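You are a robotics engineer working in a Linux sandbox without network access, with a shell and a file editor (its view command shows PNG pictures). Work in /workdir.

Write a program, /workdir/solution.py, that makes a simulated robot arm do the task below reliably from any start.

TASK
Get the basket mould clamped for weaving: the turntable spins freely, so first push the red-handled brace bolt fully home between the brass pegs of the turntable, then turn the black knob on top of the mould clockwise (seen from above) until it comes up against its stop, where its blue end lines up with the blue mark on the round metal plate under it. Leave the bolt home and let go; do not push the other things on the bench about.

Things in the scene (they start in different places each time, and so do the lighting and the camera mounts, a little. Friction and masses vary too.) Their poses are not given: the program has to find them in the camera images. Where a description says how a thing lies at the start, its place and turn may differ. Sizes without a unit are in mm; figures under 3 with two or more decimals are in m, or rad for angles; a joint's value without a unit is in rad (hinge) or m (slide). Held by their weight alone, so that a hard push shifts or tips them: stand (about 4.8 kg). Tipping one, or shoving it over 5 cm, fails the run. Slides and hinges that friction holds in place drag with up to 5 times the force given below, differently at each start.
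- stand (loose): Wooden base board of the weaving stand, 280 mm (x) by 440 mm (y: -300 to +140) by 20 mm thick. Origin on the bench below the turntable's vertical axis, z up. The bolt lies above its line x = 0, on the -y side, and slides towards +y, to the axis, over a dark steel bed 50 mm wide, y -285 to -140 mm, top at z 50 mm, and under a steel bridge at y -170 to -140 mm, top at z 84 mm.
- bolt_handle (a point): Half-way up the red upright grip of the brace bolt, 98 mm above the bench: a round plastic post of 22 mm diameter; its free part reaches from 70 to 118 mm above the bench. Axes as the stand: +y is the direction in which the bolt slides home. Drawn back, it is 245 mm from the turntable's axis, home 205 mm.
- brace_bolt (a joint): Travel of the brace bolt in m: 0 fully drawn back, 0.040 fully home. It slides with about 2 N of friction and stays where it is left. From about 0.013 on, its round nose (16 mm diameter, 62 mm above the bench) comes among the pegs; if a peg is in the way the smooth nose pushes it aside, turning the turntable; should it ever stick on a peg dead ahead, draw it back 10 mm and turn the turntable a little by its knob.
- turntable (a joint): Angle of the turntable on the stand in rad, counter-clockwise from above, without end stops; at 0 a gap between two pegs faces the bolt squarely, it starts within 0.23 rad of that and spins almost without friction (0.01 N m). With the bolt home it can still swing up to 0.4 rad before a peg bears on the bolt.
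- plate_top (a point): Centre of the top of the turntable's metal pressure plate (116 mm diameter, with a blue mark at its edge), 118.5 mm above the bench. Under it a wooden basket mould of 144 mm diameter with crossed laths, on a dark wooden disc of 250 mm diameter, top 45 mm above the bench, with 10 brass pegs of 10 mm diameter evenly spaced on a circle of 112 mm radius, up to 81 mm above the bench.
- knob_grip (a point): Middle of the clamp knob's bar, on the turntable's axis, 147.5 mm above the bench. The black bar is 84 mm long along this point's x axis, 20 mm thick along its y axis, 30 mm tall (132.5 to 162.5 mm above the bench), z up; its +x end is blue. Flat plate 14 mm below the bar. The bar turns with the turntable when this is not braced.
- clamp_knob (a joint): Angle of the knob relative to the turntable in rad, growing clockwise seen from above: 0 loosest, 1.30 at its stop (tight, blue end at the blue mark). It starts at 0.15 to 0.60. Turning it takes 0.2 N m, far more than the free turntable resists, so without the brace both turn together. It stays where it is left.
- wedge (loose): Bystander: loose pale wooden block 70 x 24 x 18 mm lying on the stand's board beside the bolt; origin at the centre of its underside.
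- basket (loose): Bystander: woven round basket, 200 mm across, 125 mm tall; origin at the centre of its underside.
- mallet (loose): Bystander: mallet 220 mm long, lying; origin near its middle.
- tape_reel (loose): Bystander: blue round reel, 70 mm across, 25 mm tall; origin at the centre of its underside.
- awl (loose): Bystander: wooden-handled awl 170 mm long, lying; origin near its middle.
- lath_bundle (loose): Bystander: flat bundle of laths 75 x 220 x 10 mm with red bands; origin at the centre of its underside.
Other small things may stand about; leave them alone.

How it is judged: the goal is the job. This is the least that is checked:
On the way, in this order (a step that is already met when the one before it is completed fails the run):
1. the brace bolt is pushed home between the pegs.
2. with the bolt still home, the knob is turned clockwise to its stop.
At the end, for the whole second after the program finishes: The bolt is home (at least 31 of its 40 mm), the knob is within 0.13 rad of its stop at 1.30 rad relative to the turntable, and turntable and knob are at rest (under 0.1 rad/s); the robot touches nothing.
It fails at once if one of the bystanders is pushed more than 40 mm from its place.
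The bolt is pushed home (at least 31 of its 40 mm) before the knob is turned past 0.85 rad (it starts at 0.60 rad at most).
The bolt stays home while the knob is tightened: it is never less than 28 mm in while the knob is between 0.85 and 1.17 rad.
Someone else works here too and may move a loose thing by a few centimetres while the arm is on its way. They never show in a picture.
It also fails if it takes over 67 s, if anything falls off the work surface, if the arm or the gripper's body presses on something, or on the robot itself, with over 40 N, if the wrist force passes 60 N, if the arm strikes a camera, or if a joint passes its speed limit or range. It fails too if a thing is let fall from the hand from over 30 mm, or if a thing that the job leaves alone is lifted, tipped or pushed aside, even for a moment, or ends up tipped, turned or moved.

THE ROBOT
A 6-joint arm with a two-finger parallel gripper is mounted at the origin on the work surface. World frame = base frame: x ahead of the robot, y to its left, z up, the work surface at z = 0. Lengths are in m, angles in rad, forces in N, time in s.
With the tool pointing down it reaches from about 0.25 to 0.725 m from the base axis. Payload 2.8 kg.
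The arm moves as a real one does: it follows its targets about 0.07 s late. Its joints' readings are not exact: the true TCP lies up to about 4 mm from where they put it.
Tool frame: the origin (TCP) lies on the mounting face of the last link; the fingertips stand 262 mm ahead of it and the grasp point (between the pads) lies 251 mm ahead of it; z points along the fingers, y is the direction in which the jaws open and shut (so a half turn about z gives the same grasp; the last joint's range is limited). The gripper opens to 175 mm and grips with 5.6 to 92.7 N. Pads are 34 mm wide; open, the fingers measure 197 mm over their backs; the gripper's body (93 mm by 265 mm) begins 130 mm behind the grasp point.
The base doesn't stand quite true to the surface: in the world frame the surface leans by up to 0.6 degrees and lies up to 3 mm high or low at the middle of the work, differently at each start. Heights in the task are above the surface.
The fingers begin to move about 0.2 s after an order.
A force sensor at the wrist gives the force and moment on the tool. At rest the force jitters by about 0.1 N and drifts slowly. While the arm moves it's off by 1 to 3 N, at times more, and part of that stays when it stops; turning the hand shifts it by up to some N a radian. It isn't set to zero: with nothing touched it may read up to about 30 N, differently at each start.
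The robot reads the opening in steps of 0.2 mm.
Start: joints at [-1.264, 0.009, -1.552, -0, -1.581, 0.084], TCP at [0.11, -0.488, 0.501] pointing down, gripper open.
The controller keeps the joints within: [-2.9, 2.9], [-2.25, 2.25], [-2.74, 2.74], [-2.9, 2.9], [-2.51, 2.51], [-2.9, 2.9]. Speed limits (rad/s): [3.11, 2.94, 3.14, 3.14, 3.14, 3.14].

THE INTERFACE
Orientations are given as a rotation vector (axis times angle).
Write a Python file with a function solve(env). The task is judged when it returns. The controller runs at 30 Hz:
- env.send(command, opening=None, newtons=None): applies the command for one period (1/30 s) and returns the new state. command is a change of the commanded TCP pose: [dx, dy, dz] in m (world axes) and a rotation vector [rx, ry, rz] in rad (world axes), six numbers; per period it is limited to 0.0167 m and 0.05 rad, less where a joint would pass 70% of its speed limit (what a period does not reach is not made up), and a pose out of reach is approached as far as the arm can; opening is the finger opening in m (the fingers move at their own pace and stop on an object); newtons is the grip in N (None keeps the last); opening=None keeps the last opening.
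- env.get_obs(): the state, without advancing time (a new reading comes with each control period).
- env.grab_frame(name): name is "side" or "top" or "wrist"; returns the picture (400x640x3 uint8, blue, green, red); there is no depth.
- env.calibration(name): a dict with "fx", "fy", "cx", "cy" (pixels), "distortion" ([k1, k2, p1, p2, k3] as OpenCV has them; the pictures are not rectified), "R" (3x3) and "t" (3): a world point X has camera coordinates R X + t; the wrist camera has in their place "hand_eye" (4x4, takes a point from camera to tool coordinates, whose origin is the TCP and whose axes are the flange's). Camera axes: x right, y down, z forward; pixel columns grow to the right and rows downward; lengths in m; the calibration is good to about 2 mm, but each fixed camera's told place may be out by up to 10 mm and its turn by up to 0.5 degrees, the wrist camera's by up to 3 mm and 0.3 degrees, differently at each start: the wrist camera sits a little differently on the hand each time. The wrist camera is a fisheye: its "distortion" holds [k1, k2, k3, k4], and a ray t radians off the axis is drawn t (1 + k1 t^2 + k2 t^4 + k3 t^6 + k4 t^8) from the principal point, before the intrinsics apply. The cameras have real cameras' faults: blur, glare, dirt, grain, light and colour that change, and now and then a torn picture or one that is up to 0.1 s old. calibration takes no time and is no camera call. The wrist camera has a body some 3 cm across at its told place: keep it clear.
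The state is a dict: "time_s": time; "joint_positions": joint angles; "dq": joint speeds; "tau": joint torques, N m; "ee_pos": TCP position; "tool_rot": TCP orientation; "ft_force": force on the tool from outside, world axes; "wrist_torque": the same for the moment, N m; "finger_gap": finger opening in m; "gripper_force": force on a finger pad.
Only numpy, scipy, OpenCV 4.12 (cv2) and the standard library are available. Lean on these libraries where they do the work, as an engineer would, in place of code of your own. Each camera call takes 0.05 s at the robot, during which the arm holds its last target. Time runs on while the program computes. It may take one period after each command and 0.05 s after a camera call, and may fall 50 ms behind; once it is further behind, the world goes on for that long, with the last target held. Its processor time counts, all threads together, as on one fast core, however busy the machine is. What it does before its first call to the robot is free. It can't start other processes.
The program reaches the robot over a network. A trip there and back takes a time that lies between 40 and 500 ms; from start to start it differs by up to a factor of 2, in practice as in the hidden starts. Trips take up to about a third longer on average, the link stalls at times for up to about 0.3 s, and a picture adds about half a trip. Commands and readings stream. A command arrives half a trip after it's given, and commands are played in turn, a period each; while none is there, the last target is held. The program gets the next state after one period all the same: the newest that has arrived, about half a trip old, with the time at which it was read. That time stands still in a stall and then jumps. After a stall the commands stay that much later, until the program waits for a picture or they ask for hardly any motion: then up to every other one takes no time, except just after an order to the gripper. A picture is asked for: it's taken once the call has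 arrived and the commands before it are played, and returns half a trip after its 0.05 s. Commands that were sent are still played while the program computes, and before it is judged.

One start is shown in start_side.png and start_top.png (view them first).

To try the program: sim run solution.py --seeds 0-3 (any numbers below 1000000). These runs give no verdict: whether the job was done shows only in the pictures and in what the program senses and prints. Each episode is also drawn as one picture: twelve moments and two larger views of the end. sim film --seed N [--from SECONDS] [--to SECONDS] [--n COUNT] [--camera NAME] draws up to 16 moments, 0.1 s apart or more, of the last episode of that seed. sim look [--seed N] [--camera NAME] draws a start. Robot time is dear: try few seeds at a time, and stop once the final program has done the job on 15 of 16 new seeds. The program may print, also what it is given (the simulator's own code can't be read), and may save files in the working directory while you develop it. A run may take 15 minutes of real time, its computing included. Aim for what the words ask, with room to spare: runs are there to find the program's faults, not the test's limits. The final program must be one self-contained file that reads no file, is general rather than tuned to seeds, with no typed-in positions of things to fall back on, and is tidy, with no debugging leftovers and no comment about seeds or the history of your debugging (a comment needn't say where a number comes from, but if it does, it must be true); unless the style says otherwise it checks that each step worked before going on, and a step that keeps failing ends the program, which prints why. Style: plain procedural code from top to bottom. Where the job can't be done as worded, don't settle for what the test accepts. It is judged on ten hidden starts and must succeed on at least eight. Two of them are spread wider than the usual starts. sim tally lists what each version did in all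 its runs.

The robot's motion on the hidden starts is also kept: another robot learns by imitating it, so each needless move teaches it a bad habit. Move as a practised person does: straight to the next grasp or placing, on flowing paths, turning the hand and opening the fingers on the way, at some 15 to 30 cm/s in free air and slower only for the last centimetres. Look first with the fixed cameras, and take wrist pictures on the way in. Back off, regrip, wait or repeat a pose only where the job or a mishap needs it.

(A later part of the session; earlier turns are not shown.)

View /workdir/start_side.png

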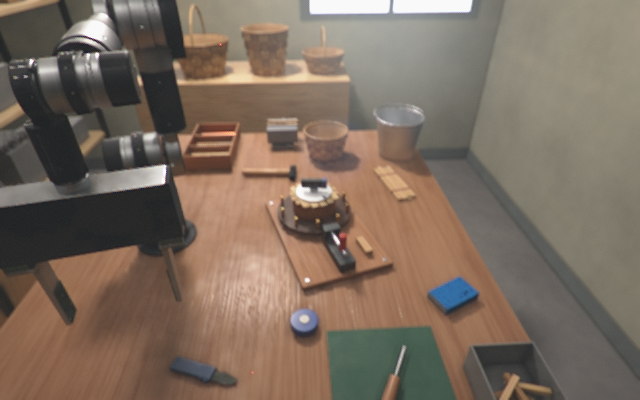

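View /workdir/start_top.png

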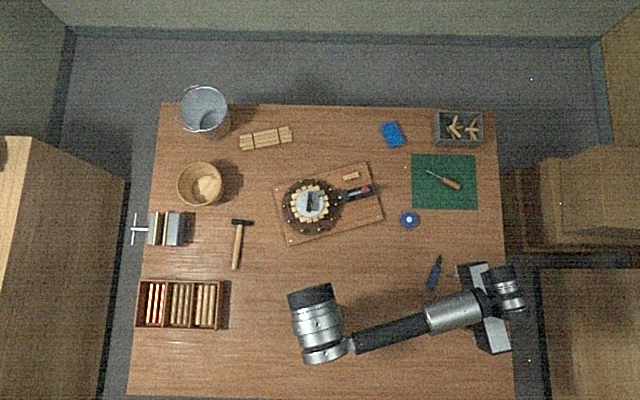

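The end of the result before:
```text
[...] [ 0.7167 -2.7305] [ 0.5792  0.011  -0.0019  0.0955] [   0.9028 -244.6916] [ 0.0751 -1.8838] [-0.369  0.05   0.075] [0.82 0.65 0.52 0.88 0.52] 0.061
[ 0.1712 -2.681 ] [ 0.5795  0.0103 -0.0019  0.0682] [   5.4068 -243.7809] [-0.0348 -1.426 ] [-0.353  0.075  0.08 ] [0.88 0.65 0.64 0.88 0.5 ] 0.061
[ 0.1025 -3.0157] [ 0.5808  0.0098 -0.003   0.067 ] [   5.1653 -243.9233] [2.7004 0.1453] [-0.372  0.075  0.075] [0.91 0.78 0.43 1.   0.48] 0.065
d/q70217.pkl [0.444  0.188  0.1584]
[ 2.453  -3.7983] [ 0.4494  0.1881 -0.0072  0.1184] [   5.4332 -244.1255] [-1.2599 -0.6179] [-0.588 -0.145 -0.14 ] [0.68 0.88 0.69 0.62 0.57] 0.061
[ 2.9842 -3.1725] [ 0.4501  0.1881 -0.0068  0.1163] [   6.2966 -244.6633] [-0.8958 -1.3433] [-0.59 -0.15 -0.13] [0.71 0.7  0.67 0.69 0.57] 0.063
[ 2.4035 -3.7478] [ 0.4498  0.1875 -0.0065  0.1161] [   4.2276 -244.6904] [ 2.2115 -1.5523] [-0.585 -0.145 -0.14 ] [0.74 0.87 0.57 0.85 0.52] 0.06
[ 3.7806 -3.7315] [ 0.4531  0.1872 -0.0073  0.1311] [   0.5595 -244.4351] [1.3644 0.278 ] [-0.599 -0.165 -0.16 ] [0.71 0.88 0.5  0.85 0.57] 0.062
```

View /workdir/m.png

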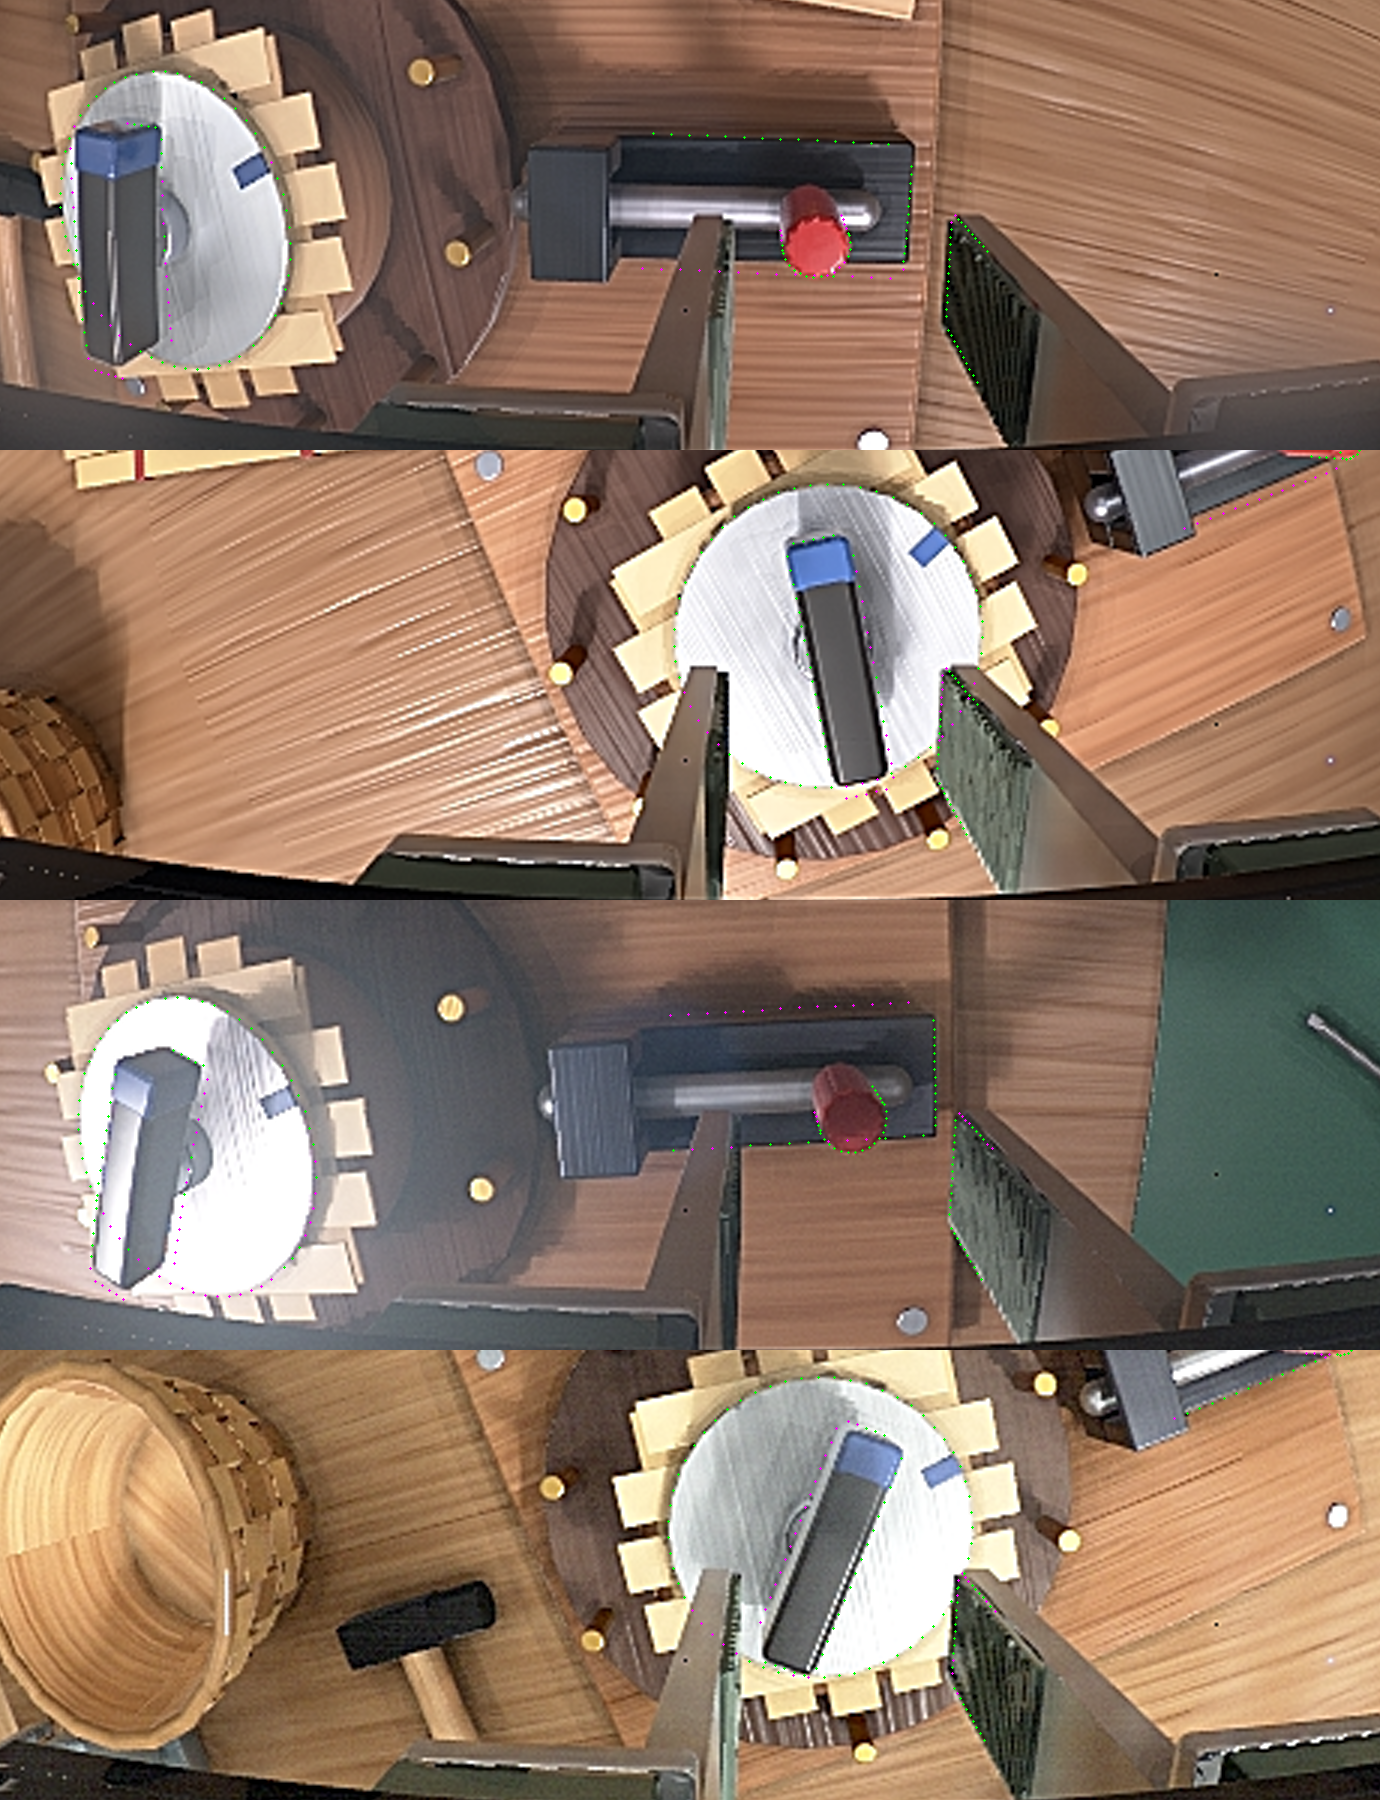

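```bash
cd /workdir; cat > solution.py <<'E'
"""Clamp the basket mould: push the brace bolt home, then turn the knob to its stop.

The fixed cameras give the stand's rough place. Wrist pictures, to whose edges the
stand's dimensions are fitted, give the exact one and show whether each step worked.
A pose is [x, y, z, yaw]; the hand's is that of the point between its fingertips.
"""
import cv2
import numpy as np
from scipy.optimize import least_squares
from scipy.spatial.transform import Rotation

# The robot
PERIOD = 1 / 30
TIP = 0.262
PAD_HALF_WIDTH = 0.017
WRIST_RANGE = 2.75
BODY_ROW = 275  # the gripper's body hides the wrist picture below this row

# The stand, in its own frame
PLATE_R, PLATE_Z = 0.058, 0.1185
BED_X, BED_END, BED_Z = 0.025, -0.285, 0.050
HANDLE_R, HANDLE_Z, HANDLE_BACK = 0.011, 0.118, -0.245
BOLT_TRAVEL = 0.040
PEG_CIRCLE, PEG_Z, PEG_PITCH = 0.112, 0.081, np.pi / 5
KNOB_STOP = 1.30
PLAY = PEG_PITCH / 2 - np.arcsin(0.013 / PEG_CIRCLE)  # swing until a peg meets the bolt

# The job
OPENING = 0.060
ABOVE_HANDLE, PUSH_Z = 0.150, 0.098
ABOVE_KNOB, GRIP_Z = 0.195, 0.136
GRIP_FORCE = 60.0
FAST, NEAR, PUSH, CREEP = 0.28, 0.15, 0.05, 0.012  # m/s
LEVER = 0.15  # in timing a move, a radian of turn counts as this many metres
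BUMP_FORCE, PUSH_LIMIT, TURN_LIMIT = 15.0, 18.0, 1.5
BOLT_HOME, KNOB_TIGHT = 0.036, KNOB_STOP - 0.06
TRIES = 3


# ---------------------------------------------------------------- geometry

def rz(angle):
    return Rotation.from_euler("z", angle).as_matrix()


def wrap(angle, period=2 * np.pi):
    return (angle + period / 2) % period - period / 2


def unit(angles):
    return np.stack([np.cos(angles), np.sin(angles), np.zeros_like(angles)], -1)


def on_stand(stand, y, z, yaw=None):
    """Pose above the bolt's line, by default turned as the stand is."""
    return np.r_[stand[:3] + rz(stand[3]) @ [0, y, z], stand[3] if yaw is None else yaw]


def project(cam, points):
    """Pixels of an array of world points of any shape."""
    p = points @ cam["R"].T + cam["t"]
    k = cam["distortion"]
    r = np.hypot(p[..., 0], p[..., 1]) + 1e-12
    if "hand_eye" in cam:
        t = np.arctan2(r, p[..., 2])
        scale = t * np.polyval([k[3], k[2], k[1], k[0], 1], t * t) / r
    else:
        scale = np.polyval([k[4], k[1], k[0], 1], (r / p[..., 2]) ** 2) / p[..., 2]
    return p[..., :2] * scale[..., None] * [cam["fx"], cam["fy"]] + [cam["cx"], cam["cy"]]


def sample(image, pixels):
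    return cv2.remap(image, pixels.astype(np.float32), None, cv2.INTER_LINEAR,
                     borderMode=cv2.BORDER_REPLICATE)


def patch(xs, ys, z):
    return np.array([[x, y, z] for x in xs for y in ys])


def sweep(image, cam, points, centre, angles):
    """Mean of the image at the points, for each turn of them about the centre."""
    return sample(image, project(cam, points @ rz(-angles) + centre)).mean(1)


def bed_contrast(image, cam, centre, yaws):
    """How far the bolt's bed stands out from the board beside it, for each yaw."""
    ys = np.linspace(-0.28, -0.15, 14)
    bed = patch((-0.019, -0.012, 0.012, 0.019), ys, BED_Z)
    board = patch((-0.046, -0.036, 0.036, 0.046), ys, 0.035)
    return sweep(image, cam, bed, centre, yaws) - sweep(image, cam, board, centre, yaws)


# ---------------------------------------------------------------- fixed cameras

def local_contrast(picture):
    grey = np.log(cv2.GaussianBlur(picture[..., 1:].mean(2, dtype=np.float32), (0, 0), 0.8) + 15)
    grey -= cv2.blur(grey, (61, 61))
    return np.tanh(grey / np.sqrt(cv2.blur(grey * grey, (41, 41)) + 0.05 ** 2))


def find_stand(env):
    """Rough pose of the stand: a pale mould on a dark disc, with a dark bed beside it."""
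    views = [(local_contrast(env.grab_frame(name)), env.calibration(name)) for name in ("side", "top")]
    step = 0.004
    gx, gy = np.mgrid[0.2:0.85:step, -0.55:0.55:step]
    kx, ky = np.mgrid[-38:39, -38:39] * step
    rings = ((0, 0.012, 0.155, -0.4), (0.060, 0.076, 0.112, 0.8),  # knob, laths,
             (0.085, 0.122, 0.045, -1.2), (0.130, 0.146, 0.025, 0.8))  # disc, board
    score = 0
    for image, cam in views:
        eye = -cam["R"].T @ cam["t"]
        lean = (eye[:2] - [gx.mean(), gy.mean()]) / eye[2]
        for inner, outer, z, weight in rings:
            ring = (np.hypot(kx, ky) >= inner) & (np.hypot(kx, ky) <= outer)
            for mould_z in (0.08, 0.112):
                if z < mould_z:
                    ring &= np.hypot(kx + lean[0] * (mould_z - z), ky + lean[1] * (mould_z - z)) > 0.082
            flat = sample(image, project(cam, np.dstack([gx, gy, np.full_like(gx, z)])))
            score = score + weight * cv2.filter2D(flat, -1, (ring / ring.sum()).astype(np.float32))

    peaks = map(tuple, np.argwhere(score == cv2.dilate(score, np.ones((15, 15)))))
    yaws = np.arange(-np.pi, np.pi, 0.02)
    found = []
    for peak in sorted(peaks, key=lambda cell: -score[cell])[:5]:
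        centre = np.array([gx[peak], gy[peak], 0])
        darkness = 0
        for image, cam in views:
            ray = centre + cam["R"].T @ cam["t"]
            behind_mould = unit(yaws - np.pi / 2) @ ray > -ray[2]
            darkness = darkness - bed_contrast(image, cam, centre, yaws) * ~behind_mould
        found.append((score[peak] + darkness.max(), *centre, yaws[darkness.argmax()]))
    return np.array(max(found)[1:])


# ---------------------------------------------------------------- wrist camera

def colour_maps(picture):
    smooth = cv2.GaussianBlur(picture.astype(np.float32), (0, 0), 0.9)
    b, g, r = cv2.split(np.log(smooth + 25))
    return {"cool": b - r, "red": r - g, "green": g - r, "dark": -smooth[..., 2] / 128,
            "brass": cv2.GaussianBlur(r + g - 1.5 * b, (0, 0), 2)}


def wrist_camera(calib, tcp, tool_rot, shift):
    tool = Rotation.from_rotvec(tool_rot).as_matrix()
    rot = (tool @ calib["hand_eye"][:3, :3]).T
    eye = tcp + tool @ (calib["hand_eye"][:3, 3] + [*shift, 0])
    return dict(calib, R=rot, t=-rot @ eye, eye=eye)


def straight_edges(edges):
    """Points and outward normals along edges given as (start, end, normal, count)."""
    return (np.vstack([np.linspace(a, b, n) for a, b, _, n in edges]),
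            np.vstack([np.tile(normal, (n, 1)) for _, _, normal, n in edges]))


def pad_outline(shift, gap):
    """The finger pad that faces the camera, in the tool frame less the camera's shift."""
    y, w = gap / 2, PAD_HALF_WIDTH
    points, normals = straight_edges(
        [((-0.8 * w, y, TIP), (0.8 * w, y, TIP), (0, -1, 0), 14)]
        + [((s * w, y, TIP - 0.004), (s * w, y, TIP - 0.04), (s, s, 0), 10) for s in (-1, 1)])
    return [("green", points - [*shift, 0], normals)]


def stand_outline(stand):
    rim = unit(np.linspace(0, 2 * np.pi, 60, endpoint=False))
    points, normals = straight_edges(
        [((-0.8 * BED_X, BED_END, BED_Z), (0.8 * BED_X, BED_END, BED_Z), (0, -1, 0), 14)]
        + [((s * BED_X, -0.28, BED_Z), (s * BED_X, -0.18, BED_Z), (s, 0, 0), 14) for s in (-1, 1)])
    turn = rz(-stand[3])
    return [("cool", stand[:3] + PLATE_R * rim + [0, 0, PLATE_Z], rim),
            ("cool", stand[:3] + points @ turn, normals @ turn)]


def handle_outline(foot, eye):
    """The handle's two flanks and the far half of its top."""
    away = np.arctan2(foot[1] - eye[1], foot[0] - eye[0])
    normals = unit(away + np.pad(np.linspace(-np.pi / 2, np.pi / 2, 16), 5, "edge"))
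    points = foot + HANDLE_R * normals
    points[:, 2] += np.pad(np.full(16, HANDLE_Z), 5, "linear_ramp", end_values=0.09)
    return [("red", points, normals)]


def knob_outline(foot, yaw, eye):
    """The bar's rounded edges: the lower ones where a face is in view, else the upper."""
    points, normals = straight_edges(
        [((-0.038, s * 0.0095, 0), (0.038, s * 0.0095, 0), (0, s, 0), 20) for s in (-1, 1)])
    turn = rz(-yaw)
    points, normals = foot + points @ turn, normals @ turn
    points[:, 2] += np.where(((eye - points) * normals).sum(1) > 0, 0.135, 0.161)
    return [("dark", points, normals)]


def fit_edges(maps, cam, outline, guess, spread):
    """Parameters that lay outline(parameters) on the picture's edges.

    An outline is a list of parts: (map that is higher inside, points, outward normals).
    Also returns the share of points that found their edge, in the worst part.
    """
    params = guess = np.array(guess, float)
    for reach in (7, 3):
        steps = np.arange(-reach, reach + 0.1, 0.25)
        parts = []
        for name, points, normals in outline(params):
            pixels = project(cam, points)
            out = project(cam, points + 0.001 * normals) - pixels
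            out /= np.linalg.norm(out, axis=1, keepdims=True)
            rays = pixels[:, None] + steps[:, None] * out[:, None]
            drop = sample(maps[name], rays - out[:, None]) - sample(maps[name], rays + out[:, None])
            strength = np.clip(drop.max(1) / max(np.median(drop.max(1)), 0.04), 0, 1)
            parts.append((pixels + steps[drop.argmax(1), None] * out, out,
                          strength * (pixels[:, 1] < BODY_ROW), np.full(len(out), len(parts))))
        edges, outs, weights, part = map(np.concatenate, zip(*parts))

        def misfit(p):
            return ((project(cam, np.vstack([e[1] for e in outline(p)])) - edges) * outs).sum(1)

        params = least_squares(lambda p: np.r_[weights * misfit(p), (p - guess) / spread], params,
                               x_scale=spread, loss="cauchy", f_scale=reach / 4, max_nfev=10).x
    good = (np.abs(misfit(params)) < 1.5) & (weights > 0.4)
    return params, min(good[part == i].mean() for i in range(len(parts)))


def measure_stand(maps, cam, guess):
    """Search around the guess for the steel plate and the bed, then fit their edges."""
    step, reach = 0.002, 45
    gx, gy = np.mgrid[-80:81, -80:81] * step
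    flat = sample(maps["cool"], project(cam, np.dstack([gx, gy, np.full_like(gx, PLATE_Z)]) + guess[:3]))
    radius = np.hypot(gx, gy)[reach:-reach, reach:-reach]
    match = cv2.matchTemplate(flat, np.float32(radius < PLATE_R), cv2.TM_CCOEFF_NORMED,
                              mask=np.float32(np.abs(radius - PLATE_R) < 0.011))
    cell = np.unravel_index(np.nan_to_num(match, posinf=0).argmax(), match.shape)
    centre = guess[:3] + np.r_[(np.array(cell) - reach) * step, 0]
    yaws = guess[3] + np.arange(-0.6, 0.6, 0.005)
    contrast = cv2.blur(bed_contrast(maps["cool"], cam, centre, yaws), (1, 15))
    return fit_edges(maps, cam, stand_outline, [*centre, yaws[contrast.argmax()]], [0.02, 0.02, 0.005, 0.1])


def measure_bolt(maps, cam, stand):
    """The bolt's travel, from where its red handle stands."""
    def foot(travel, aside=0.0):
        return stand[:3] + turn @ [aside, HANDLE_BACK + travel, 0]

    turn = rz(stand[3])
    travels = np.arange(-0.005, BOLT_TRAVEL + 0.005, 0.001)
    ring = 0.9 * HANDLE_R * unit(np.arange(12) * np.pi / 6)
    post = np.vstack([ring + [0, 0, z] for z in (0.08, 0.1, HANDLE_Z)])
    redness = sample(maps["red"], project(cam, np.array([foot(t) + post for t in travels]))).mean(1)
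    params, quality = fit_edges(maps, cam, lambda p: handle_outline(foot(*p), cam["eye"]),
                                [travels[redness.argmax()], 0], [0.01, 0.003])
    return params[0], quality


def measure_knob(maps, cam, stand):
    """Yaw of the knob's blue end in the world, and the knob's angle on the turntable."""
    swings = stand[3] + np.arange(-PEG_PITCH / 2, PEG_PITCH / 2, 0.004)
    pegs = PEG_CIRCLE * unit(np.arange(10) * PEG_PITCH) + [0, 0, PEG_Z]
    table_yaw = swings[sweep(maps["brass"], cam, pegs, stand[:3], swings).argmax()]
    yaws = table_yaw - np.arange(-0.2, KNOB_STOP + 0.3, 0.02)
    bar = patch(np.linspace(-0.038, 0.038, 14), (-0.008, 0, 0.008), 0.15)
    blue_end = patch((0.03, 0.034, 0.038), (-0.008, 0, 0.008), 0.16)
    score = (sweep(maps["dark"], cam, bar, stand[:3], yaws)
             + sweep(maps["cool"], cam, blue_end, stand[:3], yaws))
    params, quality = fit_edges(maps, cam, lambda p: knob_outline(np.r_[p[:2], stand[2]], p[2], cam["eye"]),
                                [*stand[:2], yaws[score.argmax()]], [0.002, 0.002, 0.2])
    return params[2], table_yaw - params[2], quality


def look(env, hand, guess, need):
    """Measure the scene with the wrist camera; None if the stand or a needed part isn't clear."""
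    calib = env.calibration("wrist")
    for _ in range(TRIES):
        hold(env, 2)
        maps = colour_maps(env.grab_frame("wrist"))
        obs = env.get_obs()
        # Where the finger pad appears tells how the camera really sits on the hand.
        shift, quality = fit_edges(maps, wrist_camera(calib, np.zeros(3), np.zeros(3), (0, 0)),
                                   lambda p: pad_outline(p, obs["finger_gap"]), (0, 0), [0.003, 0.003])
        if quality > hand["shift_quality"]:
            hand.update(shift=shift, shift_quality=quality)
        cam = wrist_camera(calib, obs["ee_pos"], obs["tool_rot"], hand["shift"])
        scene, clear = {}, {}
        scene["stand"], clear["stand"] = measure_stand(maps, cam, guess)
        scene["bolt"], clear["bolt"] = measure_bolt(maps, cam, scene["stand"])
        scene["bar_yaw"], scene["knob"], clear["knob"] = measure_knob(maps, cam, scene["stand"])
        if all(clear[name] > 0.4 for name in ("stand", *need)):
            return scene
    return None


# ---------------------------------------------------------------- motion

def hand_pose(obs, near_yaw=0.0):
    tool = Rotation.from_rotvec(obs["tool_rot"]).as_matrix()
    return np.r_[obs["ee_pos"] + TIP * tool[:, 2], near_yaw + wrap(np.arctan2(tool[1, 0], tool[0, 0]) - near_yaw)]


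def hold(env, periods):
    for _ in range(periods):
        env.send(np.zeros(6))


def move(env, hand, legs, stop=None, opening=None, blend=0.4):
    """Flow through legs of (pose, speed), blending one into the next.

    Returns the state at which stop(state) cut the move short, or None.
    """
    steps, start = [], hand["pose"]
    for pose, speed in legs:
        delta = pose - start
        count = int(np.linalg.norm(delta * [1, 1, 1, LEVER]) / (speed * PERIOD)) + 1
        steps += [delta / count] * count
        start = pose
    window = np.hanning(int(blend / PERIOD) + 2)[1:-1]
    for step in np.apply_along_axis(np.convolve, 0, np.array(steps), window / window.sum()):
        obs = env.send(np.r_[step[:3], 0, 0, step[3]], opening)
        hand["pose"] = hand["pose"] + step
        if stop and stop(obs):
            return obs
    return None


def set_fingers(env, opening, done):
    """Order the fingers to an opening and wait for done(state); False if it never comes."""
    return any(done(env.send(np.zeros(6), opening, GRIP_FORCE)) for _ in range(90))


def load_since(env, key):
    """A function giving how much a state's wrist force or torque differs from the present one."""
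    zero = env.get_obs()[key].copy()
    return lambda obs: obs[key] - zero


def rise(hand, stand, z):
    return np.r_[hand["pose"][:2], stand[2] + z, hand["pose"][3]]


def tight_yaw(stand):
    """Yaw of the knob's blue end once it is at its stop and a peg bears on the bolt."""
    return stand[3] - PLAY - KNOB_STOP


def grip_yaw(hand, scene):
    """The nearest yaw along the bar from which the last joint can make the whole turn."""
    stand = scene["stand"]
    bearing = np.arctan2(stand[1], stand[0])
    turn = tight_yaw(stand) - scene["bar_yaw"]
    yaws = [yaw for yaw in scene["bar_yaw"] + np.pi * np.arange(-2, 3)
            if max(abs(yaw - bearing), abs(yaw + turn - bearing)) < WRIST_RANGE]
    return min(yaws, key=lambda yaw: abs(yaw - hand["pose"][3]))


# ---------------------------------------------------------------- the job

def behind_handle(stand, travel, z):
    """Hand astride the handle, with its rear pad where the handle's back is at this travel."""
    return on_stand(stand, HANDLE_BACK + travel - HANDLE_R + OPENING / 2, z, wrap(stand[3], np.pi))


def push_bolt(env, hand, scene):
    """From above the handle, drop astride it and push it home with the rear pad."""
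    stand = scene["stand"]
    force = load_since(env, "ft_force")
    along = rz(stand[3])[:, 1]
    blocked = move(env, hand,
                   [(behind_handle(stand, scene["bolt"] - 0.012, HANDLE_Z + 0.015), NEAR),
                    (behind_handle(stand, scene["bolt"] - 0.010, PUSH_Z), NEAR),
                    (behind_handle(stand, BOLT_TRAVEL - 0.004, PUSH_Z), PUSH),
                    (behind_handle(stand, BOLT_TRAVEL + 0.003, PUSH_Z), CREEP)],
                   stop=lambda obs: -force(obs) @ along > PUSH_LIMIT or force(obs)[2] > BUMP_FORCE)


def turn_knob(env, hand, scene):
    """From above the knob, grip its bar, turn it to the stop and let go."""
    stand = scene["stand"]
    yaw = grip_yaw(hand, scene)
    end = yaw + tight_yaw(stand) - scene["bar_yaw"]
    force = load_since(env, "ft_force")
    if move(env, hand, [(on_stand(stand, 0, ABOVE_KNOB - 0.02, yaw), NEAR), (on_stand(stand, 0, GRIP_Z, yaw), NEAR)],
            stop=lambda obs: force(obs)[2] > BUMP_FORCE, opening=0.04):
        print("The fingers met something on the way down to the knob.")
    elif not set_fingers(env, 0.0, lambda obs: obs["gripper_force"] > GRIP_FORCE / 2
                         and 0.015 < obs["finger_gap"] < 0.025):
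        print("The fingers did not close on the knob's bar.")
    else:
        torque = load_since(env, "wrist_torque")
        move(env, hand, [(on_stand(stand, 0, GRIP_Z, end + 0.06), NEAR),
                         (on_stand(stand, 0, GRIP_Z, end - 0.06), 2 * CREEP)],
             stop=lambda obs: torque(obs)[2] > TURN_LIMIT)
    set_fingers(env, OPENING, lambda obs: obs["finger_gap"] > 0.026)


def solve(env):
    hand = {"pose": hand_pose(env.get_obs()), "shift": (0, 0), "shift_quality": 0.5}

    for _ in range(TRIES):
        stand = find_stand(env)
        move(env, hand, [(behind_handle(stand, -0.012, ABOVE_HANDLE), FAST)], opening=OPENING, blend=0.7)
        scene = look(env, hand, stand, ["bolt"])
        if scene:
            break
    else:
        print("Stopped: could not find the stand and its bolt.")
        return

    push_bolt(env, hand, scene)
    stand = scene["stand"]
    move(env, hand, [(behind_handle(stand, BOLT_TRAVEL - 0.006, PUSH_Z + 0.004), PUSH),
                     (behind_handle(stand, BOLT_TRAVEL - 0.008, HANDLE_Z + 0.02), FAST),
                     (on_stand(stand, -0.12, ABOVE_KNOB, hand["pose"][3]), FAST),
                     (on_stand(stand, 0, ABOVE_KNOB, grip_yaw(hand, scene)), FAST)])
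    scene = look(env, hand, stand, ["bolt", "knob"])
    turn_knob(env, hand, scene)
    move(env, hand, [(rise(hand, stand, ABOVE_KNOB + 0.02), NEAR)])
    scene = look(env, hand, stand, ["knob"])
E
cat > tail.py <<'E'


import pickle as _pk
_solve, _look, _fit = solve, look, fit_edges
class _Env:
    def __init__(s, e): s.e=e; s.D={'log':[], 'pics':[], 'looks':[], 'cal':{n:e.calibration(n) for n in('top','side','wrist')}}
    def get_obs(s): return s.e.get_obs()
    def calibration(s,n): return s.e.calibration(n)
    def send(s,c,opening=None,newtons=None):
        o=s.e.send(c,opening,newtons); s.D['log'].append((np.array(c),opening,o)); return o
    def grab_frame(s,n):
        im=s.e.grab_frame(n); s.D['pics'].append((n,im,s.e.get_obs())); return im
_q=[]
def fit_edges(*a):
    r=_fit(*a); _q.append(round(float(r[1]),2)); return r
def look(env,hand,guess,need):
    _q.clear(); r=_look(env,hand,guess,need); env.D['looks'].append((len(env.D['pics'])-1,guess,r))
    print('t%.1f'%env.get_obs()['time_s'],'sh',(np.array(hand['shift'])*1e3).round(1),'q',_q, r and ('stand %s d %s bolt %.1f knob %.3f table %.3f'%(r['stand'].round(3),((r['stand']-guess)*1e3).round(1),r['bolt']*1e3,r['knob'],r['knob']+r['bar_yaw']-r['stand'][3])))
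    return r
def solve(env):
    np.set_printoptions(suppress=True)
    e=_Env(env); n='d/r%d.pkl'%int(abs(e.D['cal']['top']['t'][0])*1e7); print(n)
    try: _solve(e)
    finally: _pk.dump(e.D,open(n,'wb'))
E
cat > plot.py <<'E'
import sys,pickle,numpy as np,cv2
from solution import *
rows=[]
for f in sys.argv[1:]:
    D=pickle.load(open(f,'rb')); L=D['log']; st=[l[2] for l in D['looks'] if l[2]][0]['stand']; R=rz(st[3])
    O=[l[2] for l in L]; t=np.array([o['time_s'] for o in O])
    P=np.array([hand_pose(o) for o in O]); S=(P[:,:3]-st[:3])@R
    t0=D['pics'][2][2]['time_s']; i0=np.searchsorted(t,t0)
    F=np.array([o['ft_force'] for o in O]); F=(F-F[i0])@R; T=np.array([o['wrist_torque'][2] for o in O]); T-=T[i0]
    im=np.full((360,1800,3),255,np.uint8)
    for v in range(-30,31,10): cv2.line(im,(0,180-v*5),(1800,180-v*5),(220,220,220)); cv2.putText(im,str(v),(0,180-v*5),0,.4,(0,0,0))
    X=lambda t:(t-t0+1)*1750/(O[-1]['time_s']-t0+1)
    for s in range(int(t[-1])+1): cv2.line(im,(int(X(s)),0),(int(X(s)),360),(230,230,230)); cv2.putText(im,str(s),(int(X(s)),355),0,.4,(0,0,0))
    for y,c in((F[:,0],(0,0,255)),(F[:,1],(0,160,0)),(F[:,2],(255,0,0)),(T*10,(0,0,0)),(np.array([o['finger_gap'] for o in O])*500,(0,180,255)),(np.array([o['gripper_force'] for o in O])/-2,(255,0,255)),((P[:,3]-st[3])*10,(200,200,0))):
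        cv2.polylines(im,[np.c_[X(t),180-y*5].astype(np.int32)],False,c,1,cv2.LINE_AA)
    cv2.putText(im,f,(40,15),0,.5,(0,0,0)); rows.append(im)
cv2.imwrite('m.png',np.vstack(rows))
E
cat > go.sh <<'E'
cat solution.py tail.py > dev.py; sim run dev.py --seeds $1 | grep -v drawn | tee out.txt; python3 plot.py $(grep -o 'd/r.*pkl' out.txt)
E
sh go.sh 0-3
```

View /workdir/m.png

```text
seed 0: ran (14.8 s, 0.24 s of it while the program computed)
  peaks (forces smoothed over 0.04 s; joint_speed as a share of its limit): {'wrist_N': 22.24, 'joint_speed': 0.42}
  printed:
    d/r199309.pkl
    t3.7 sh [ 2.1 -1.2] q [0.85, 0.55, 0.65, 0.78] stand [ 0.492  0.059 -0.    -0.326] d [ -4.3   1.2  -0.4 -44.2] bolt 3.2 knob 0.563 table 0.134
    t8.1 sh [ 2.1 -1.2] q [0.68, 0.63, 0.92, 1.0] stand [ 0.492  0.057 -0.003 -0.329] d [ 0.6 -1.7 -2.6 -2.8] bolt 38.9 knob 0.567 table 0.150
    t13.3 sh [ 2.1 -1.2] q [0.82, 0.82, 1.0, 1.0] stand [ 0.494  0.058 -0.001 -0.352] d [  1.9  -1.6  -0.3 -25.8] bolt 39.5 knob 1.304 table -0.198
seed 1: ran (15.32 s, 0.12 s of it while the program computed)
  peaks (forces smoothed over 0.04 s; joint_speed as a share of its limit): {'wrist_N': 20.57, 'joint_speed': 0.32}
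  printed:
    d/r465298.pkl
    t4.1 sh [1.3 1. ] q [0.71, 0.57, 0.85, 0.68] stand [ 0.549  0.016 -0.003  0.339] d [  0.8 -13.8  -3.1   0.2] bolt 1.5 knob 0.427 table 0.162
    t8.4 sh [1.3 1. ] q [0.71, 0.82, 0.96, 0.95] stand [ 0.55   0.016 -0.005  0.336] d [ 0.9  0.  -2.3 -2.9] bolt 39.7 knob 0.418 table 0.170
    t13.9 sh [1.3 1. ] q [0.65, 0.9, 1.0, 0.7] stand [ 0.551  0.016 -0.004  0.308] d [  1.8   0.1  -0.9 -30.6] bolt 40.4 knob 1.299 table -0.190
seed 2: ran (15.15 s, 0.24 s of it while the program computed)
  peaks (forces smoothed over 0.04 s; joint_speed as a share of its limit): {'wrist_N': 17.29, 'joint_speed': 0.42}
  printed:
    d/r501153.pkl
    t3.9 sh [ 2.1 -1.8] q [0.82, 0.65, 0.96, 0.72] stand [ 0.513  0.124 -0.004 -0.027] d [-14.8   2.4  -3.6  54.2] bolt 1.3 knob 0.481 table 0.046
    t8.3 sh [ 2.1 -1.8] q [0.59, 0.8, 1.0, 0.78] stand [ 0.512  0.125 -0.005 -0.034] d [-1.   0.6 -1.6 -6.1] bolt 39.9 knob 0.489 table 0.050
    t13.7 sh [ 1.3 -2.1] q [0.85, 0.8, 1.0, 0.97] stand [ 0.514  0.126 -0.005 -0.072] d [  1.    1.3  -0.9 -44.5] bolt 39.8 knob 1.293 table -0.194
seed 3: ran (14.92 s, 0.23 s of it while the program computed)
  peaks (forces smoothed over 0.04 s; joint_speed as a share of its limit): {'wrist_N': 12.2, 'joint_speed': 0.45}
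  printed:
    d/r183083.pkl
    t4.0 sh [-0.8 -0.6] q [0.76, 0.9, 1.0, 0.72] stand [ 0.493  0.064 -0.003  0.534] d [ -6.9   9.5  -3.4 115.5] bolt 2.5 knob 0.346 table -0.186
    t8.4 sh [ 0.1 -1.1] q [0.91, 0.82, 0.88, 1.0] stand [ 0.494  0.065 -0.006  0.529] d [ 1.3  1.3 -2.3 -4.5] bolt 38.9 knob 0.358 table -0.182
    t13.5 sh [ 0.1 -1.1] q [0.71, 0.87, 0.96, 0.97] stand [ 0.495  0.066 -0.006  0.494] d [  1.9   2.   -2.1 -39.5] bolt 39.2 knob 1.307 table -0.178
4 run
```

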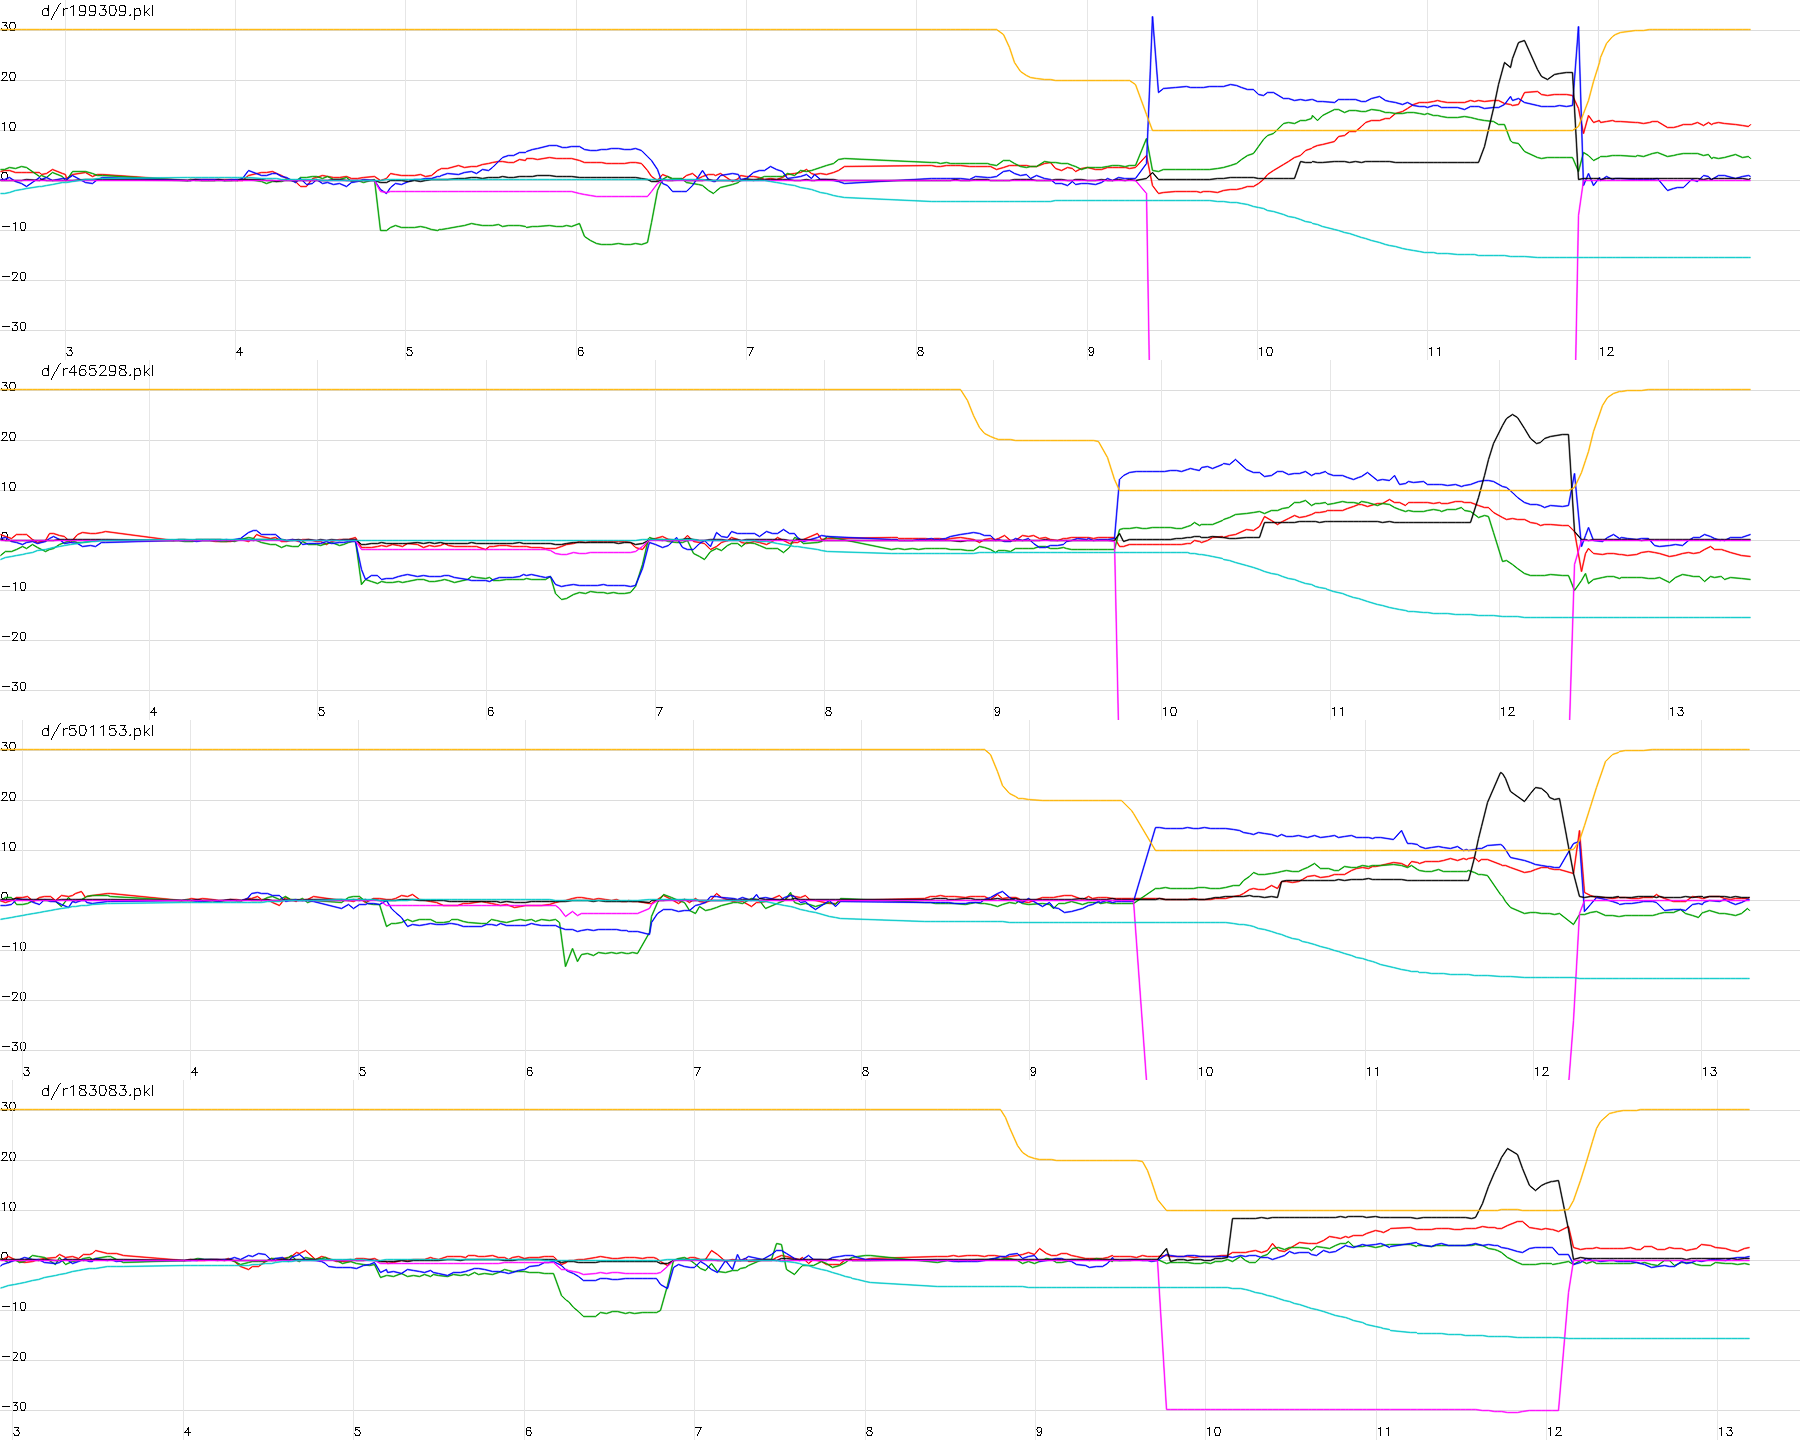

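```bash
cd /workdir; sim tally | tail -3; cat > an.py <<'E'
import sys,pickle,numpy as np
from solution import *
np.set_printoptions(precision=2,suppress=True,linewidth=220)
for f in sys.argv[1:]:
    D=pickle.load(open(f,'rb')); O=[l[2] for l in D['log']]; t=np.array([o['time_s'] for o in O]); P=np.array([hand_pose(o) for o in O])
    (a,_,s1),(b,_,s2)=D['looks'][:2]; ta,tb=D['pics'][a][2]['time_s'],D['pics'][b][2]['time_s']
    st=s1['stand'];R=rz(st[3]);S=(P[:,:3]-st[:3])@R; F=(np.array([o['ft_force'] for o in O])-D['pics'][a][2]['ft_force'])@R
    G=np.array([o['gripper_force'] for o in O]); gap=np.array([o['finger_gap'] for o in O])
    tr=(S[:,1]-OPENING/2+HANDLE_R-HANDLE_BACK)*1e3
    m=(t>ta)&(t<tb)&(S[:,2]<.112)&((abs(tr-1)<5)|(tr>36))
    print(f,'bolt0 %.1f'%(s1['bolt']*1e3)); print(' '.join('%.1f:%.0f/%.1f'%x for x in zip(tr[m],-F[m,1],G[m])))
    T=np.array([o['wrist_torque'][2] for o in O])-D['pics'][b][2]['wrist_torque'][2]
    e=wrap(P[:,3]-tight_yaw(s2['stand']),np.pi); m=(t>tb)&(G>5)&(abs(e)<.06)
    print(' '.join('%.3f:%.2f'%x for x in list(zip(e[m],T[m]))[:22])); i=np.argmax((t>tb)&(G>5)); print(G[i-3:i+8],gap[i-3:i+8]*1e3)
E
python3 an.py $(grep -o 'd/r.*pkl' out.txt)
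```

```bash
cd /workdir; ls -t pics | head -4; cp pics/$(ls -t pics | head -1) f.png
```

View /workdir/f.png

```text
version 2, probe.py: 4 runs, on seeds 8-11; peak wrist force 8 N, highest fall 0 mm, largest shift of a thing to be left alone 0 mm
version 3, dev.py: 4 runs, on seeds 0-3; peak wrist force 22 N, highest fall 0 mm, largest shift of a thing to be left alone 12 mm
The program as it stands hasn't run.
d/r199309.pkl bolt0 3.2
-3.2:0/0.0 -3.2:0/0.0 -2.1:0/0.0 -0.8:0/0.0 2.5:-0/0.0 3.5:10/4.8 4.3:10/4.8 5.3:10/4.8 36.1:9/4.7 36.2:9/4.7 36.5:9/4.7 36.8:9/4.7 37.5:9/4.7 38.0:9/4.7 38.4:9/4.7 38.7:9/4.7 39.0:9/4.7 39.5:9/5.5 39.5:11/5.9 39.5:12/6.3 39.5:13/6.6 39.5:13/6.7 39.5:13/6.7 39.5:13/6.7 39.5:13/6.7 39.5:13/6.7 39.5:13/6.7 39.5:13/6.7 39.5:13/6.7 39.5:12/6.6 39.4:8/4.6 39.3:2/1.3 39.2:-0/0.2 39.0:-1/0.0 38.3:-0/0.0 36.5:-0/0.0
0.058:0.36 0.053:0.35 0.045:0.35 0.040:0.36 0.035:0.35 0.030:0.35 0.020:0.35 0.014:0.35 0.008:0.35 0.004:0.35 0.001:0.35 -0.004:0.66 -0.010:1.43 -0.014:1.92 -0.017:2.35 -0.023:2.24 -0.025:2.43 -0.025:2.43 -0.029:2.75 -0.033:2.79 -0.044:2.22 -0.046:2.07
[  0.     0.     0.     5.52 150.41 159.23 159.52 159.52 159.52 159.57 159.57] [39.97 39.97 38.13 26.24 19.68 19.68 19.68 19.68 19.68 19.68 19.68]
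d/r465298.pkl bolt0 1.5
-2.9:0/0.0 -0.7:-0/0.0 0.9:9/4.0 1.7:8/3.9 3.0:8/3.9 4.5:9/3.9 5.8:8/3.9 36.4:8/3.8 36.7:8/3.8 37.1:8/3.8 37.4:8/3.8 37.5:8/3.8 37.9:8/3.8 38.5:8/3.8 38.8:8/3.8 39.1:7/4.3 39.2:11/5.3 39.2:12/5.9 39.3:12/5.6 39.6:11/5.2 39.8:10/5.2 40.0:11/5.2 40.2:10/5.1 40.3:10/5.1 40.3:10/5.2 40.3:11/5.2 40.3:10/5.2 40.3:11/5.2 40.3:10/5.2 40.3:10/5.1 40.3:9/4.5 40.2:5/2.4 40.0:-0/0.2 39.9:-1/0.0 39.5:-0/0.0 38.6:-0/0.0 37.5:0/0.0
0.048:0.37 0.042:0.37 0.036:0.36 0.030:0.37 0.028:0.37 0.022:0.37 0.015:0.37 0.009:0.37 0.007:0.37 0.001:0.36 -0.005:0.86 -0.009:1.31 -0.012:1.62 -0.016:1.95 -0.023:2.29 -0.026:2.43 -0.031:2.52 -0.036:2.47 -0.041:2.24 -0.045:2.05 -0.048:1.95 -0.050:1.97
[ 0.    0.    0.57 92.61 92.23 92.3  92.33 92.33 92.33 92.33 92.33] [39.56 33.01 24.39 19.68 19.68 19.68 19.68 19.68 19.68 19.68 19.68]
d/r501153.pkl bolt0 1.3
-3.2:-1/0.0 -2.7:-1/0.0 -2.4:0/0.0 -2.3:0/0.0 -1.5:1/0.0 -0.3:1/0.0 1.3:5/2.3 2.8:5/2.3 4.0:5/2.2 5.8:4/2.2 36.4:4/2.1 36.9:4/2.1 37.2:4/2.1 37.6:4/2.1 37.8:4/2.1 38.1:4/2.1 38.6:4/2.1 39.0:4/2.2 39.2:4/3.3 39.4:13/6.7 39.8:9/4.8 40.0:12/6.0 40.2:11/5.4 40.5:11/5.4 40.8:11/5.5 41.1:10/5.3 41.3:11/5.4 41.5:10/5.3 41.6:11/5.3 41.6:10/5.2 41.6:11/5.2 41.6:11/5.2 41.6:10/5.2 41.6:11/5.2 41.5:6/3.4 41.4:3/1.7 41.3:0/0.3 41.0:-1/0.0 39.5:-1/0.0 37.9:0/0.0 37.0:0/0.0
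0.058:0.39 0.049:0.38 0.042:0.38 0.034:0.38 0.028:0.38 0.021:0.38 0.015:0.38 0.010:0.39 0.007:0.38 0.004:0.37 0.000:0.84 -0.003:1.21 -0.005:1.45 -0.008:1.93 -0.019:2.54 -0.021:2.51 -0.023:2.42 -0.029:2.15 -0.041:1.96 -0.044:2.12 -0.047:2.23 -0.049:2.21
[  0.     0.     0.   122.14 122.18 122.16 122.16 122.16 122.16 122.16 122.16] [34.44 34.44 34.44 19.68 19.68 19.68 19.68 19.68 19.68 19.68 19.68]
d/r183083.pkl bolt0 2.5
-3.4:1/0.0 -1.6:1/0.0 -0.2:1/0.0 1.2:1/0.0 2.6:4/1.3 3.9:3/1.3 4.3:3/1.3 5.8:3/1.3 36.5:2/1.2 37.0:2/1.2 37.4:2/1.2 37.7:3/1.2 38.1:3/1.2 38.5:3/1.2 38.7:3/1.2 39.1:3/1.2 39.3:7/3.6 39.3:8/4.0 39.3:8/4.2 39.4:10/4.7 39.4:10/5.1 39.4:11/5.6 39.6:11/5.5 39.9:11/5.1 40.1:11/5.3 40.3:10/5.1 40.4:10/5.1 40.4:11/5.2 40.4:11/5.2 40.4:11/5.2 40.4:11/5.2 40.4:11/5.2 40.4:11/5.2 40.4:11/5.2 40.4:10/5.0 40.3:5/2.7 40.1:0/0.2 39.8:-0/0.0 39.1:-0/0.0 38.1:0/0.0 37.3:1/0.0 36.4:2/0.0
0.052:0.83 0.044:0.83 0.042:0.83 0.038:0.83 0.032:0.84 0.028:0.84 0.023:0.83 0.017:0.84 0.011:0.84 0.006:0.84 0.001:0.84 -0.004:0.83 -0.008:0.84 -0.014:1.13 -0.018:1.46 -0.023:1.74 -0.025:1.87 -0.028:2.05 -0.033:2.22 -0.042:2.10 -0.046:1.83 -0.051:1.48
[ 0.    0.    0.   59.89 59.91 59.9  59.9  59.9  59.9  59.9  59.9 ] [35.88 31.36 24.39 19.89 19.89 19.89 19.89 19.89 19.89 19.89 19.89]
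```

```text
film_10_3.png
film_10_2.png
film_10_1.png
film_10_0.png
```

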